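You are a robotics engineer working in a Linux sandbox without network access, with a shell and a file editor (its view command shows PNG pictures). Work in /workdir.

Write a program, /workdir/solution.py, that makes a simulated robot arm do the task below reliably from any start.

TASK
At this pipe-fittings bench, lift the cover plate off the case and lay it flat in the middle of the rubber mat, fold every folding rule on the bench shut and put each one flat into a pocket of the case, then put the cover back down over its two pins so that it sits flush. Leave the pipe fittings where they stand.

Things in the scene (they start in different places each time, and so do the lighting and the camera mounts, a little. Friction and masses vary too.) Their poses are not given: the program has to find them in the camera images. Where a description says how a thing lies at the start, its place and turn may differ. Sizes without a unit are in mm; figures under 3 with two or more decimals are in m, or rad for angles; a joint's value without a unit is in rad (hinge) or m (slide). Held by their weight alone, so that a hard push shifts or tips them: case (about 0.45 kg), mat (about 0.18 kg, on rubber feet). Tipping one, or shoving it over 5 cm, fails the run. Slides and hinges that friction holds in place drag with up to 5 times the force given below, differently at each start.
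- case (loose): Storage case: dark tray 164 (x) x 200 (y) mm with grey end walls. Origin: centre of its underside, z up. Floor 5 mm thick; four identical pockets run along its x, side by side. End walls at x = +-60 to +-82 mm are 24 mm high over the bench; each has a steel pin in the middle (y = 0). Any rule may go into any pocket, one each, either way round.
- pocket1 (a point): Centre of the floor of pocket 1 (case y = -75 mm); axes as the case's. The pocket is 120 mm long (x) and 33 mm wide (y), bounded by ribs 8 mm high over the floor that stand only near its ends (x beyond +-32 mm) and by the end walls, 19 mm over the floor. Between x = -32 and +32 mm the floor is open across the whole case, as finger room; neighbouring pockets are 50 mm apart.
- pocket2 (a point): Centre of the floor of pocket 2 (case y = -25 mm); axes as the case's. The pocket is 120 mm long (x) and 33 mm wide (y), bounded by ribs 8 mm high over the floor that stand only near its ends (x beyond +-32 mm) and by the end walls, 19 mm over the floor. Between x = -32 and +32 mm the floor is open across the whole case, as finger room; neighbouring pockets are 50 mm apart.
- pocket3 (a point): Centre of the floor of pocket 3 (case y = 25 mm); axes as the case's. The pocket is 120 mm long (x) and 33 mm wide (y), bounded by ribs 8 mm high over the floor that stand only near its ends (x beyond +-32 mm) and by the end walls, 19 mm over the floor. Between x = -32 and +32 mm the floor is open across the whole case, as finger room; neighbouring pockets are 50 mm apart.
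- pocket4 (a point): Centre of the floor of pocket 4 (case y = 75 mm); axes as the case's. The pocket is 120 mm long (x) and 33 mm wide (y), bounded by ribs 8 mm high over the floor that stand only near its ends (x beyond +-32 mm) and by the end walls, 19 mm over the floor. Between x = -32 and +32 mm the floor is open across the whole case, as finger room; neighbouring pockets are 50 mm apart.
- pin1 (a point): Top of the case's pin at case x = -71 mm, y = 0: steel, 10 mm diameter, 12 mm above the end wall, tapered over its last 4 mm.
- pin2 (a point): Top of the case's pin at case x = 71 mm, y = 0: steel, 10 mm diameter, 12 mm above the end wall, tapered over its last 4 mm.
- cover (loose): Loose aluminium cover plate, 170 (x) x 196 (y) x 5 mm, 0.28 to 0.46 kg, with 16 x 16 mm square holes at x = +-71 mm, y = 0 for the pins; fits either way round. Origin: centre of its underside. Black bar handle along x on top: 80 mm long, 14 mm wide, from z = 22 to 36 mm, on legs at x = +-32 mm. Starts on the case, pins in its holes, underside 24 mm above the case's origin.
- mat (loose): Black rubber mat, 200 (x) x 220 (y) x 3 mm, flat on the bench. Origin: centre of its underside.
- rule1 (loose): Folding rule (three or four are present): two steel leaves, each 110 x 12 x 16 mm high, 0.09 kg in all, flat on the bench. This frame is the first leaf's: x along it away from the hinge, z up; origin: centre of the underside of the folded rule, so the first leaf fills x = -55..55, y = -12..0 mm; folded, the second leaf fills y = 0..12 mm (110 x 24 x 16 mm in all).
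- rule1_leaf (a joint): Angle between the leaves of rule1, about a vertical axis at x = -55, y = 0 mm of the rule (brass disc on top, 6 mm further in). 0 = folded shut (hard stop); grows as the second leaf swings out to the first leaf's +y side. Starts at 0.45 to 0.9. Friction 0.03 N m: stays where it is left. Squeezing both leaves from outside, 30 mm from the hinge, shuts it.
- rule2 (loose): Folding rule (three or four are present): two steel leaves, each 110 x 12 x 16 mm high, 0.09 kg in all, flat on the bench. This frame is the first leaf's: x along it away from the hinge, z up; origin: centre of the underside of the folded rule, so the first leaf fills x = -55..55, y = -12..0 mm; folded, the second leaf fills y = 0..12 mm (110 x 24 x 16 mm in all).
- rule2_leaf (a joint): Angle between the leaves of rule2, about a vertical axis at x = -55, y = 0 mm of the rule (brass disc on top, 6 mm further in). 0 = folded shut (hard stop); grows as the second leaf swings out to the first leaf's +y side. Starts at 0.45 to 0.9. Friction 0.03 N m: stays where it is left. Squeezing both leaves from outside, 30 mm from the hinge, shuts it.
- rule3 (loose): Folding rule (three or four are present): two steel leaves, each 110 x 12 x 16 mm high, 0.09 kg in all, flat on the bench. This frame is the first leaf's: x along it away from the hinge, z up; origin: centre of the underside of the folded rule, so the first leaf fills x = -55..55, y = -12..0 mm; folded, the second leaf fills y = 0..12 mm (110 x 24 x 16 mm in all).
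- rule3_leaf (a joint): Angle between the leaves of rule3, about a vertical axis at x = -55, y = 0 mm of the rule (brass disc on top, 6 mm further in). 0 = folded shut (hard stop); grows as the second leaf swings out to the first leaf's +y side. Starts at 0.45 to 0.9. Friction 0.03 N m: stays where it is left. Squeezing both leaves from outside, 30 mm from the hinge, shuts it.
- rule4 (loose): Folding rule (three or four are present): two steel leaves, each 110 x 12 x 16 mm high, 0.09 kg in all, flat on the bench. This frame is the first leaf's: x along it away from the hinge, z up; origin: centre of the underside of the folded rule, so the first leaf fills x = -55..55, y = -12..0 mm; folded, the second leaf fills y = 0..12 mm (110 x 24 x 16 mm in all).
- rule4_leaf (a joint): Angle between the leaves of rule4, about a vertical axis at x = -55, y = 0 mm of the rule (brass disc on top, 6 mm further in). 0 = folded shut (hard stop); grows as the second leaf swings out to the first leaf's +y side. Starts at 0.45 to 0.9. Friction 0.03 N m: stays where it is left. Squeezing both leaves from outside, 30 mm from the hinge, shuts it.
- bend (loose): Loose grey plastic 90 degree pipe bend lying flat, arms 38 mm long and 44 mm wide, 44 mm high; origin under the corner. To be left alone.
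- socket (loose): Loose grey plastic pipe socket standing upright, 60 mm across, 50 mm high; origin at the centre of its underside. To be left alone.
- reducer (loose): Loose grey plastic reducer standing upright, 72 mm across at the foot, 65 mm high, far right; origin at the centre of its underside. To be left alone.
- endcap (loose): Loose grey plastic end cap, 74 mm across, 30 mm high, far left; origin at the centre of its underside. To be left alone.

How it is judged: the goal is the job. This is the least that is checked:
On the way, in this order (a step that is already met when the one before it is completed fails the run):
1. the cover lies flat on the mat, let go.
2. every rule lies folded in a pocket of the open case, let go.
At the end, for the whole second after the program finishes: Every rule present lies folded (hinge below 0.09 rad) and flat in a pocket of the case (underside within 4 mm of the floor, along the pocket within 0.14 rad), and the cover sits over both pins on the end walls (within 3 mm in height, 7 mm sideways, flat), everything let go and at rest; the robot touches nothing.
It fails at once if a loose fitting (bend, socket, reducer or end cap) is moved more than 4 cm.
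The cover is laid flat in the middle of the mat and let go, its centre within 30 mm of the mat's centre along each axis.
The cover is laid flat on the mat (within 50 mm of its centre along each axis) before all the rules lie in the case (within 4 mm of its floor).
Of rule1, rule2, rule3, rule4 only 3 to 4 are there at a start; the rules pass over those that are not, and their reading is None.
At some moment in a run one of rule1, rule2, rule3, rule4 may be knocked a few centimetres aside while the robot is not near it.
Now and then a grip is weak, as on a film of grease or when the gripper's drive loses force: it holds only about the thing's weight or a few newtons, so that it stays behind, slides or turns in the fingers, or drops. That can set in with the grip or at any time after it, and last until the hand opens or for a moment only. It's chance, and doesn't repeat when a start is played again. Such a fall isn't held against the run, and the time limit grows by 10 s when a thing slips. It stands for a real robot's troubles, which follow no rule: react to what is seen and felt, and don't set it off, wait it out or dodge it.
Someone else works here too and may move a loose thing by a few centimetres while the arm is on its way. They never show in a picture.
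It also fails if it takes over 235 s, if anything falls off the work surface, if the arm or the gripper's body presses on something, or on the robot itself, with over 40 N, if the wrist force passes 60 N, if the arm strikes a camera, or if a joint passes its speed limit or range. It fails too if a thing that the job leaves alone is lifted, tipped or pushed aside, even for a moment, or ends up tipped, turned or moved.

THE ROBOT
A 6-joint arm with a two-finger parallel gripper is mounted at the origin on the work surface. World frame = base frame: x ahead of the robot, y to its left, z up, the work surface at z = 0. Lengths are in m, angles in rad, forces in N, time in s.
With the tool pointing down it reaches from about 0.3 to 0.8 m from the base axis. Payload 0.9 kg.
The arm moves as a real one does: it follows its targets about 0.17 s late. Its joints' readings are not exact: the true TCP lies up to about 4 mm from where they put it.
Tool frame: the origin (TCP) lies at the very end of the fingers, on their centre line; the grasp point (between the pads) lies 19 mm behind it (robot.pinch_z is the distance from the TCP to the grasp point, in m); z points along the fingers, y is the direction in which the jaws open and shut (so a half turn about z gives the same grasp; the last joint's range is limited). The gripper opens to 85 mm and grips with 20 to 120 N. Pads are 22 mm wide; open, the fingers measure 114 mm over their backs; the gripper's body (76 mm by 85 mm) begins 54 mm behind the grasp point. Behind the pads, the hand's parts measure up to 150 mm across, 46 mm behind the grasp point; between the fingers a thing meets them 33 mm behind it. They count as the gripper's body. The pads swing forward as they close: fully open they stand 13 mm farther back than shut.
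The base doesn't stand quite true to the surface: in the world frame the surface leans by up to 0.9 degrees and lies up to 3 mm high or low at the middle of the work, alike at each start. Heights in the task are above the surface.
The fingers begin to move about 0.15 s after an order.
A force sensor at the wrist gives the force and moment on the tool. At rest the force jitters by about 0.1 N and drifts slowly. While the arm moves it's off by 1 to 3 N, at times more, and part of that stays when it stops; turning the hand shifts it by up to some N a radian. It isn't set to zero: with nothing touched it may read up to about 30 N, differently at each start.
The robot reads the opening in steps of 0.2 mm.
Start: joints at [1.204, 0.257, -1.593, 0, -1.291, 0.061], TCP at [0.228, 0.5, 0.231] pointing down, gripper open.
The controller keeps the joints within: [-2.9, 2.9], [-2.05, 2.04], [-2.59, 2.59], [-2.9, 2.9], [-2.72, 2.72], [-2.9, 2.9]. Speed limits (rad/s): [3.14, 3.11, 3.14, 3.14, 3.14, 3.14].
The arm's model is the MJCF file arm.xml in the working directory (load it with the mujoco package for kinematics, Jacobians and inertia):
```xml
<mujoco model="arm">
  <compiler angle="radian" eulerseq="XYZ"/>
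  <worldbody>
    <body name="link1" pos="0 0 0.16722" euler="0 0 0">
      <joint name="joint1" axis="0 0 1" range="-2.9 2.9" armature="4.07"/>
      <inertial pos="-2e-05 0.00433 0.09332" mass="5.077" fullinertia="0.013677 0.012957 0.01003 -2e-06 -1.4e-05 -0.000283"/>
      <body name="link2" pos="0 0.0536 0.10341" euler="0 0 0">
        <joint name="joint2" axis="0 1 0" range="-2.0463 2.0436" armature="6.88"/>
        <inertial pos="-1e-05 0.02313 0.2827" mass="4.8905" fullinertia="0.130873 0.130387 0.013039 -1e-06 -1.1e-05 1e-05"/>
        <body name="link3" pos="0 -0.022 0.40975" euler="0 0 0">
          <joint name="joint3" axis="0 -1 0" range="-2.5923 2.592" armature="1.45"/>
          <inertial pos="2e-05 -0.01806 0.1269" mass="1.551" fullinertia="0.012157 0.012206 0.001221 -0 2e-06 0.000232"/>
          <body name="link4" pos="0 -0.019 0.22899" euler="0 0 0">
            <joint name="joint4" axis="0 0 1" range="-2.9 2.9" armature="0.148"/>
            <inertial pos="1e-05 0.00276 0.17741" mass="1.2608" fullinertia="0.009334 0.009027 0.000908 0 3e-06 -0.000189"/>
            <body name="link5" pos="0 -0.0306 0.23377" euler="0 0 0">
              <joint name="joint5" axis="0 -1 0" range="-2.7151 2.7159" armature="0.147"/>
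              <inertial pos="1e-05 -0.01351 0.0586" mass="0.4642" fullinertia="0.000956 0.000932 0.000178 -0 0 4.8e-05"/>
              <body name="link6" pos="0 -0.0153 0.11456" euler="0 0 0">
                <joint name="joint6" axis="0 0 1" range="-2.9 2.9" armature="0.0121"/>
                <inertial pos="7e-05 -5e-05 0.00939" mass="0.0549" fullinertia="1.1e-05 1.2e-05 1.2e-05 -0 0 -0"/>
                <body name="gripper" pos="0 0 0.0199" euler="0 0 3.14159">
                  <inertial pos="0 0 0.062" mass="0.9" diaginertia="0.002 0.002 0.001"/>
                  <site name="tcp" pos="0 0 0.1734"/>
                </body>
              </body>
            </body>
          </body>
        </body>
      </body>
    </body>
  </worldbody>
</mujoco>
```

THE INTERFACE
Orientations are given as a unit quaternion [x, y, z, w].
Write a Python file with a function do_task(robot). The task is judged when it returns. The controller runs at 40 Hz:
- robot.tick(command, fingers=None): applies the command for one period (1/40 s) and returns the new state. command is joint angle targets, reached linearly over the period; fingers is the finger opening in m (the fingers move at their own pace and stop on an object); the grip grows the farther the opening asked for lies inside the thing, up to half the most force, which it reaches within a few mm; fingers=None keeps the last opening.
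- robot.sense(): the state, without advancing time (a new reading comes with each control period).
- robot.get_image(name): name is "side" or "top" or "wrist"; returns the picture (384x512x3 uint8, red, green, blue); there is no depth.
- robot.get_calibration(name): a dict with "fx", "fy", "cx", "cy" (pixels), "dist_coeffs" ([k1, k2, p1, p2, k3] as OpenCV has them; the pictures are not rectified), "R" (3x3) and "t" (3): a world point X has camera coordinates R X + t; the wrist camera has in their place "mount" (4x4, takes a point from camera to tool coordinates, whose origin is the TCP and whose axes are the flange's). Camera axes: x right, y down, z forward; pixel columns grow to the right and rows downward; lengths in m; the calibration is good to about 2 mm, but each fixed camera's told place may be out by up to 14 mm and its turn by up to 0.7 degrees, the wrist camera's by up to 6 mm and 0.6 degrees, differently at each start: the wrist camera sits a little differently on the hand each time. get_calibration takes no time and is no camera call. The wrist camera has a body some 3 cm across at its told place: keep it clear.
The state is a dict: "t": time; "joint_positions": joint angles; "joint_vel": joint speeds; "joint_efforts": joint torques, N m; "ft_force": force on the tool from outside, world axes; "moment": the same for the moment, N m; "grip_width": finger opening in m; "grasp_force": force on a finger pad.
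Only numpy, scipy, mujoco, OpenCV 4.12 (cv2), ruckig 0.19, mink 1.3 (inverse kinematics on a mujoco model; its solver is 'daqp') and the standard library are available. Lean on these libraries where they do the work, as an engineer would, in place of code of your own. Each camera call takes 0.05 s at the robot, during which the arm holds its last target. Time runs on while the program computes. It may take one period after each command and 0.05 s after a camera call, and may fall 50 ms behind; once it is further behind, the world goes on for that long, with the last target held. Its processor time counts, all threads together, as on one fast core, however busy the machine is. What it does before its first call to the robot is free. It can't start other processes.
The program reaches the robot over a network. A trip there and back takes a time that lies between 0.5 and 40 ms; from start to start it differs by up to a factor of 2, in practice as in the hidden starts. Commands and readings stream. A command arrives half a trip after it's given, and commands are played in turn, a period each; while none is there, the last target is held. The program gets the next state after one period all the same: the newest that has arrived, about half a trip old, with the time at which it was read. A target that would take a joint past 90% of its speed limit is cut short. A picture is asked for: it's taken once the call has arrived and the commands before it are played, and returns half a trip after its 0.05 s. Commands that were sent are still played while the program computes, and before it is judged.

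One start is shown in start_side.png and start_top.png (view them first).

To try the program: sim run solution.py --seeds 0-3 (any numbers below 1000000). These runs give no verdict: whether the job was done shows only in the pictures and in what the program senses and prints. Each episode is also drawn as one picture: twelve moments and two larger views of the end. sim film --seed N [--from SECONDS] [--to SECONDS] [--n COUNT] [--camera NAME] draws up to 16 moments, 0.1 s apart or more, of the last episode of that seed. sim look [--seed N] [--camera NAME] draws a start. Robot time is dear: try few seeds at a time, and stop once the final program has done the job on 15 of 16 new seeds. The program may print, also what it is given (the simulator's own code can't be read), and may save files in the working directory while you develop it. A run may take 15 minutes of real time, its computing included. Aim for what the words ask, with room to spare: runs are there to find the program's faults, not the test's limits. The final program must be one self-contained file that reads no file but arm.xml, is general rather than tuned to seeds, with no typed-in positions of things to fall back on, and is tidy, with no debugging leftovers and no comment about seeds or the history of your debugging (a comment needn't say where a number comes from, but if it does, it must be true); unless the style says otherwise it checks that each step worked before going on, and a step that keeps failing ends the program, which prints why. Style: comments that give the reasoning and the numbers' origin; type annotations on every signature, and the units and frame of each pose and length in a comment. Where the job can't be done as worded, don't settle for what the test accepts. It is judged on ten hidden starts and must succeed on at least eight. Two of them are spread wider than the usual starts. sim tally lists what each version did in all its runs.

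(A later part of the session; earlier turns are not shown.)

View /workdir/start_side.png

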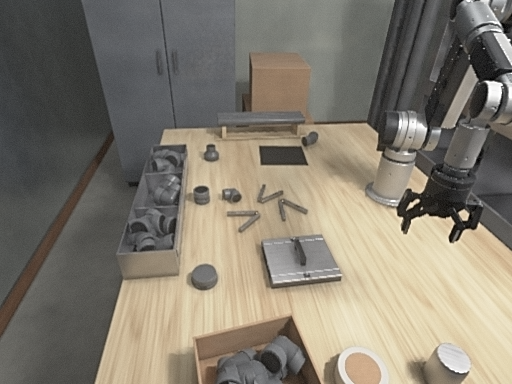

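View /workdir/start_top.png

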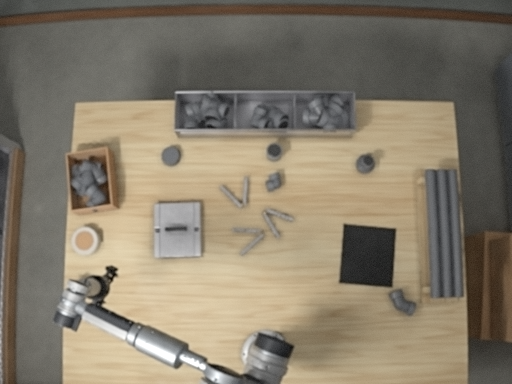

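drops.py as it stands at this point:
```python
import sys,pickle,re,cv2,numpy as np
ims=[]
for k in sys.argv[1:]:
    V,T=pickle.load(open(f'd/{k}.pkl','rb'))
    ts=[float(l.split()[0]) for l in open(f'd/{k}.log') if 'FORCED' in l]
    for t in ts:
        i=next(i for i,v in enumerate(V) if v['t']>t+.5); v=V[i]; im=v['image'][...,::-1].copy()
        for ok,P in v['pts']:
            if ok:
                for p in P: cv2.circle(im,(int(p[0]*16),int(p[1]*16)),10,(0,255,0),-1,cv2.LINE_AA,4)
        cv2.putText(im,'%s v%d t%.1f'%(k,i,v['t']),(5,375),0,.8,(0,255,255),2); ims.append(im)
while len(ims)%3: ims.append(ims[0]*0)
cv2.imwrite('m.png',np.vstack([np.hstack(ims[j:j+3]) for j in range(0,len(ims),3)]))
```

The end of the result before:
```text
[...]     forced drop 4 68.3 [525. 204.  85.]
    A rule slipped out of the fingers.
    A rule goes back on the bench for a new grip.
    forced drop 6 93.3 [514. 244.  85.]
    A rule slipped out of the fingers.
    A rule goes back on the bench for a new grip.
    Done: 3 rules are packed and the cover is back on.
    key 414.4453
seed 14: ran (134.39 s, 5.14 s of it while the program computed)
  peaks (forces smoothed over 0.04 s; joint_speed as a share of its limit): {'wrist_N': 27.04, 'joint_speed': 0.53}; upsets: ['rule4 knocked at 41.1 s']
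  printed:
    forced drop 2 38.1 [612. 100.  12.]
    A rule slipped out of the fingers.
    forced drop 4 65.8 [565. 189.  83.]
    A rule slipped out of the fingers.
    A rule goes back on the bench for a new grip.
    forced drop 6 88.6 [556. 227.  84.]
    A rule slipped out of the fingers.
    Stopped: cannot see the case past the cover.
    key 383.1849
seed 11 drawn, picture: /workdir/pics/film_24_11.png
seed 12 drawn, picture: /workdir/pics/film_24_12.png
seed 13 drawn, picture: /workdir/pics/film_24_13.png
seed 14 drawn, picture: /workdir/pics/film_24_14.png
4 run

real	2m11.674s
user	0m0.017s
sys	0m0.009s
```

```bash
cd /workdir; python drops.py 410.8785 399.0189 414.4453 383.1849;  awk '$1>66' d/399.0189.log | grep -v "best_rule.*None" | cut -c1-190; echo; awk '$1>88' d/383.1849.log | grep -v "best_rule.*None" | cut -c1-190
```

View /workdir/m.png

```text
67.2 FORCED DROP
68.5 fingers (, 0.0360) -> 0.0361 gf 0
69.7 fit_slab (v23, case, [398.3 272.0 -1.1 y82.7 t0.000,0.000], ~) -> [399.6 273.1 -1.2 y82.8 t-0.002,-0.002] q 10/10 130/134
71.2 fit_slab (v24, case, [401.6 272.1 -1.2 y82.8 t0.000,0.000], ~) -> [399.4 272.9 -1.2 y82.7 t-0.002,-0.003] q 20/20 183/191
72.6 fit_slab (v25, case, [401.4 271.9 -1.2 y82.7 t0.000,0.000], ~) -> [399.7 272.7 -1.3 y82.7 t-0.000,-0.002] q 24/24 194/197
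74.5 fit_slab (v26, case, [398.7 274.7 -1.3 y82.7 t0.000,0.000], ~) -> [399.5 273.2 -1.3 y82.7 t-0.002,-0.004] q 12/12 172/180
76.2 fit_slab (v27, case, [401.5 272.2 -1.3 y82.7 t0.000,0.000], ~) -> [399.7 273.0 -1.4 y82.7 t-0.001,-0.002] q 18/18 178/188
76.9 check_pockets  -> None 
76.9 pack  -> True 
79.0 best_rule (v28, R([488.8 -117.3 1.0 y55.5 t0.000,0.000] a0.89), ~) -> R([489.3 -117.1 1.7 y54.5 t0.014,-0.001] a0.88) s1.00
79.0 roomiest  -> G(30,0 open 79) 
80.4 track (v29, R([489.3 -117.1 1.7 y54.5 t0.014,-0.001] a0.88)) -> R([489.1 -116.5 1.8 y54.6 t-0.005,0.005] a0.88) q 82/98 31/32 32/32
81.5 lower (, 0.0059, 0.0150) -> False goal [ 474.6 -136.9    5.9] err [-0.3 -0.5  0.1]
81.5 straddle  -> R([489.1 -116.5 1.8 y54.6 t-0.005,0.005] a0.88) 
82.2 fingers (, 0.0225) -> 0.0230 gf 27
82.5 fingers (, 0.0380) -> 0.0380 gf 0
84.1 best_rule (v30, R([486.0 -122.9 1.8 y54.0 t0.000,0.000] a0.00), ~) -> R([486.5 -121.8 4.8 y54.3 t0.044,0.003] a-0.01) s0.95
84.1 roomiest  -> G(55,0 open 38) 
85.3 track (v31, R([486.5 -121.8 4.8 y54.3 t0.044,0.003] a-0.01)) -> R([486.3 -121.7 3.5 y54.2 t0.027,0.002] a-0.01) q 52/52 14/14 32/32
87.2 lower (, 0.0075, 0.0150) -> False goal [ 486.3 -121.8    7.5] err [-0.1 -0.1  0.2]
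87.2 straddle  -> R([486.3 -121.7 3.5 y54.2 t0.027,0.002] a-0.01) 
87.6 fingers (, 0.0000) -> 0.0213 gf 60
90.7 track (v32, R([475.0 263.5 57.3 y82.7 t0.028,-0.001] a0.00)) -> R([475.4 262.2 55.7 y82.6 t-0.009,-0.002] a-0.01) q 18/20 14/14 28/28
90.8 fit_slab (v32, case, [398.7 275.0 -1.4 y82.7 t0.000,0.000], ~) -> [399.1 273.7 -1.3 y82.8 t0.001,-0.001] q 6/6 61/65

88.6 FORCED DROP
89.8 fingers (, 0.0360) -> 0.0361 gf 0
90.9 fit_slab (v28, case, [497.7 347.0 -0.5 y98.3 t0.000,0.000], ~) -> [498.9 348.0 -0.5 y98.3 t-0.006,-0.000] q 22/22 131/141
91.1 best_rule (v28, R([522.8 353.1 1.3 y-78.0 t0.000,0.000] a0.00), ~) -> R([521.7 355.4 5.6 y-78.5 t0.010,0.006] a0.00) s0.99
91.1 pack  -> True 
93.3 best_rule (v29, R([423.3 -137.3 1.4 y55.5 t0.000,0.000] a0.89), ~) -> R([422.6 -139.0 2.0 y56.0 t-0.006,-0.009] a0.87) s1.00
93.3 roomiest  -> G(30,0 open 79) 
94.7 track (v30, R([422.6 -139.0 2.0 y56.0 t-0.006,-0.009] a0.87)) -> R([422.4 -138.3 1.4 y56.0 t-0.005,-0.011] a0.88) q 87/98 32/32 32/32
95.8 lower (, 0.0056, 0.0150) -> False goal [ 408.4 -159.     5.6] err [-0.1 -0.   0.1]
95.8 straddle  -> R([422.4 -138.3 1.4 y56.0 t-0.005,-0.011] a0.88) 
96.5 fingers (, 0.0225) -> 0.0230 gf 26
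96.9 fingers (, 0.0380) -> 0.0380 gf 0
98.5 best_rule (v31, R([419.0 -143.2 1.5 y57.0 t0.000,0.000] a0.00), ~) -> R([419.0 -144.6 3.0 y55.8 t-0.001,-0.003] a-0.00) s0.98
98.5 roomiest  -> G(55,0 open 38) 
99.8 track (v32, R([419.0 -144.6 3.0 y55.8 t-0.001,-0.003] a-0.00)) -> R([418.8 -144.3 2.0 y55.8 t-0.004,-0.004] a-0.00) q 51/52 14/14 32/32
101.4 lower (, 0.0060, 0.0150) -> False goal [ 418.8 -144.3    6. ] err [-0.2 -0.2  0.2]
101.4 straddle  -> R([418.8 -144.3 2.0 y55.8 t-0.004,-0.004] a-0.00) 
101.8 fingers (, 0.0000) -> 0.0215 gf 60
105.2 track (v33, R([474.2 344.3 56.1 y98.3 t-0.004,-0.000] a0.00)) -> R([473.6 343.9 55.4 y98.3 t-0.009,-0.006] a-0.01) q 16/19 14/14 28/28
105.3 fit_slab (v33, case, [497.9 350.0 -0.5 y98.3 t0.000,0.000], ~) -> [498.5 348.7 -0.6 y98.3 t-0.003,-0.001] q 9/11 95/103
108.4 lower (, 0.0073) -> True goal [474.4 345.4   9.5] err [ 0.1 -0.  -0. ]
108.8 fingers (, 0.0320) -> 0.0321 gf 0
109.6 let_go_of_rule (, [-0.2 -0.7 5.0 y-0.0 t0.010,0.006]) -> R([473.8 345.1 4.5 y98.3 t0.000,0.000] a0.00) 
110.8 fit_slab (v34, case, [497.5 347.7 -0.6 y98.3 t0.000,0.000], ~) -> [498.7 348.3 -0.5 y98.4 t-0.002,-0.004] q 17/18 138/153
111.0 best_rule (v34, R([473.2 347.4 4.5 y99.0 t0.000,0.000] a0.00), ~) -> R([474.6 345.5 5.8 y98.1 t0.001,-0.003] a0.00) s1.00
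111.0 pack  -> True 
112.1 fit_slab (v35, case, [497.7 347.3 -0.5 y98.4 t0.000,0.000], ~) -> [498.8 348.0 -0.5 y98.3 t-0.002,-0.003] q 10/12 178/180
112.2 best_rule (v35, R([573.0 358.9 4.8 y98.3 t-0.002,-0.003] a0.00), ~) -> R([573.0 360.2 6.6 y98.6 t-0.004,-0.005] a0.00) s1.00
112.3 best_rule (v35, R([523.5 351.7 4.6 y98.3 t-0.002,-0.003] a0.00), ~) -> R([521.8 355.8 6.0 y101.6 t-0.003,-0.006] a0.00) s1.00
112.6 best_rule (v35, R([474.0 344.4 4.5 y98.3 t-0.002,-0.003] a0.00), ~) -> R([474.8 345.4 5.4 y98.1 t0.001,-0.002] a0.00) s1.00
112.6 check_pockets  -> None 
117.4 survey  -> () 
119.3 fit_slab (v39, cover, [446.9 -366.5 7.7 y-85.0 t0.000,0.000], ~) -> [447.7 -365.5 7.4 y-84.9 t0.015,0.000] q 111/111 125/125
120.7 fit_slab (v40, cover, [447.7 -365.5 7.4 y-84.9 t0.015,0.000], ~) -> [448.4 -364.8 7.4 y-84.9 t0.009,0.001] q 97/97 79/81
122.1 lower (, 0.0194, 0.0400) -> False goal [ 448.3 -364.6   19.4] err [-0.1  0.1  0.3]
122.6 fingers (, 0.0000) -> 0.0129 gf 62
123.5 pick_cover  -> [0.1 0.0 12.3 y0.0 t-0.009,0.000] 
127.5 fit_slab (v41, cover, [501.3 330.2 77.5 y98.3 t0.009,-0.001], ~) -> [500.7 330.0 77.2 y98.0 t0.002,-0.004] q 60/60 57/62
127.6 fit_slab (v41, case, [497.8 347.0 -0.5 y98.3 t0.000,0.000], ~) -> None 
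128.0 fit_slab (v42, cover, [500.7 330.1 76.9 y98.0 t0.001,-0.004], ~) -> [500.7 330.1 76.9 y98.0 t0.002,-0.004] q 60/60 60/62
128.1 fit_slab (v42, case, [499.8 349.0 -0.5 y98.3 t0.000,0.000], ~) -> None 
128.7 fit_slab (v43, cover, [502.0 331.0 77.3 y98.0 t0.003,-0.005], ~) -> [502.0 331.0 77.3 y98.0 t0.002,-0.005] q 60/60 58/62
128.8 fit_slab (v43, case, [498.8 348.0 -0.5 y98.3 t0.000,0.000], ~) -> None 
129.2 fit_slab (v44, cover, [501.8 331.1 76.9 y98.1 t0.001,-0.004], ~) -> [501.7 331.1 76.9 y98.0 t0.001,-0.004] q 60/60 56/62
129.3 fit_slab (v44, case, [497.8 347.0 -0.5 y98.3 t0.000,0.000], ~) -> None 
129.8 fit_slab (v45, cover, [499.4 329.4 76.6 y98.0 t0.001,-0.003], ~) -> [499.4 329.3 76.6 y98.1 t0.002,-0.003] q 60/60 56/62
129.9 fit_slab (v45, case, [499.8 349.0 -0.5 y98.3 t0.000,0.000], ~) -> None 
130.7 fit_slab (v46, cover, [501.8 331.2 76.9 y98.1 t0.002,-0.004], ~) -> [501.8 331.2 76.9 y98.1 t0.002,-0.004] q 60/60 58/62
130.7 fit_slab (v46, case, [498.8 348.0 -0.5 y98.3 t0.000,0.000], ~) -> None 
131.1 fit_slab (v47, cover, [501.8 331.1 76.8 y98.1 t0.001,-0.003], ~) -> [501.8 331.1 76.8 y98.1 t0.002,-0.003] q 60/60 56/62
131.2 fit_slab (v47, case, [497.8 347.0 -0.5 y98.3 t0.000,0.000], ~) -> None 
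131.7 fit_slab (v48, cover, [499.3 329.5 76.6 y98.0 t0.001,-0.002], ~) -> [499.3 329.5 76.6 y98.0 t0.002,-0.003] q 60/60 59/62
131.8 fit_slab (v48, case, [499.8 349.0 -0.5 y98.3 t0.000,0.000], ~) -> None 
132.6 fit_slab (v49, cover, [501.8 331.0 76.9 y98.0 t0.003,-0.005], ~) -> [501.8 331.0 76.9 y98.0 t0.002,-0.004] q 60/60 57/62
132.6 fit_slab (v49, case, [498.8 348.0 -0.5 y98.3 t0.000,0.000], ~) -> None 
133.0 fit_slab (v50, cover, [501.8 331.0 76.9 y98.0 t0.001,-0.004], ~) -> [501.8 331.0 76.8 y98.0 t0.002,-0.003] q 60/60 58/62
133.1 fit_slab (v50, case, [497.8 347.0 -0.5 y98.3 t0.000,0.000], ~) -> None 
133.1 sight_past_cover !! TaskFailed('cannot see the case past the cover')
```

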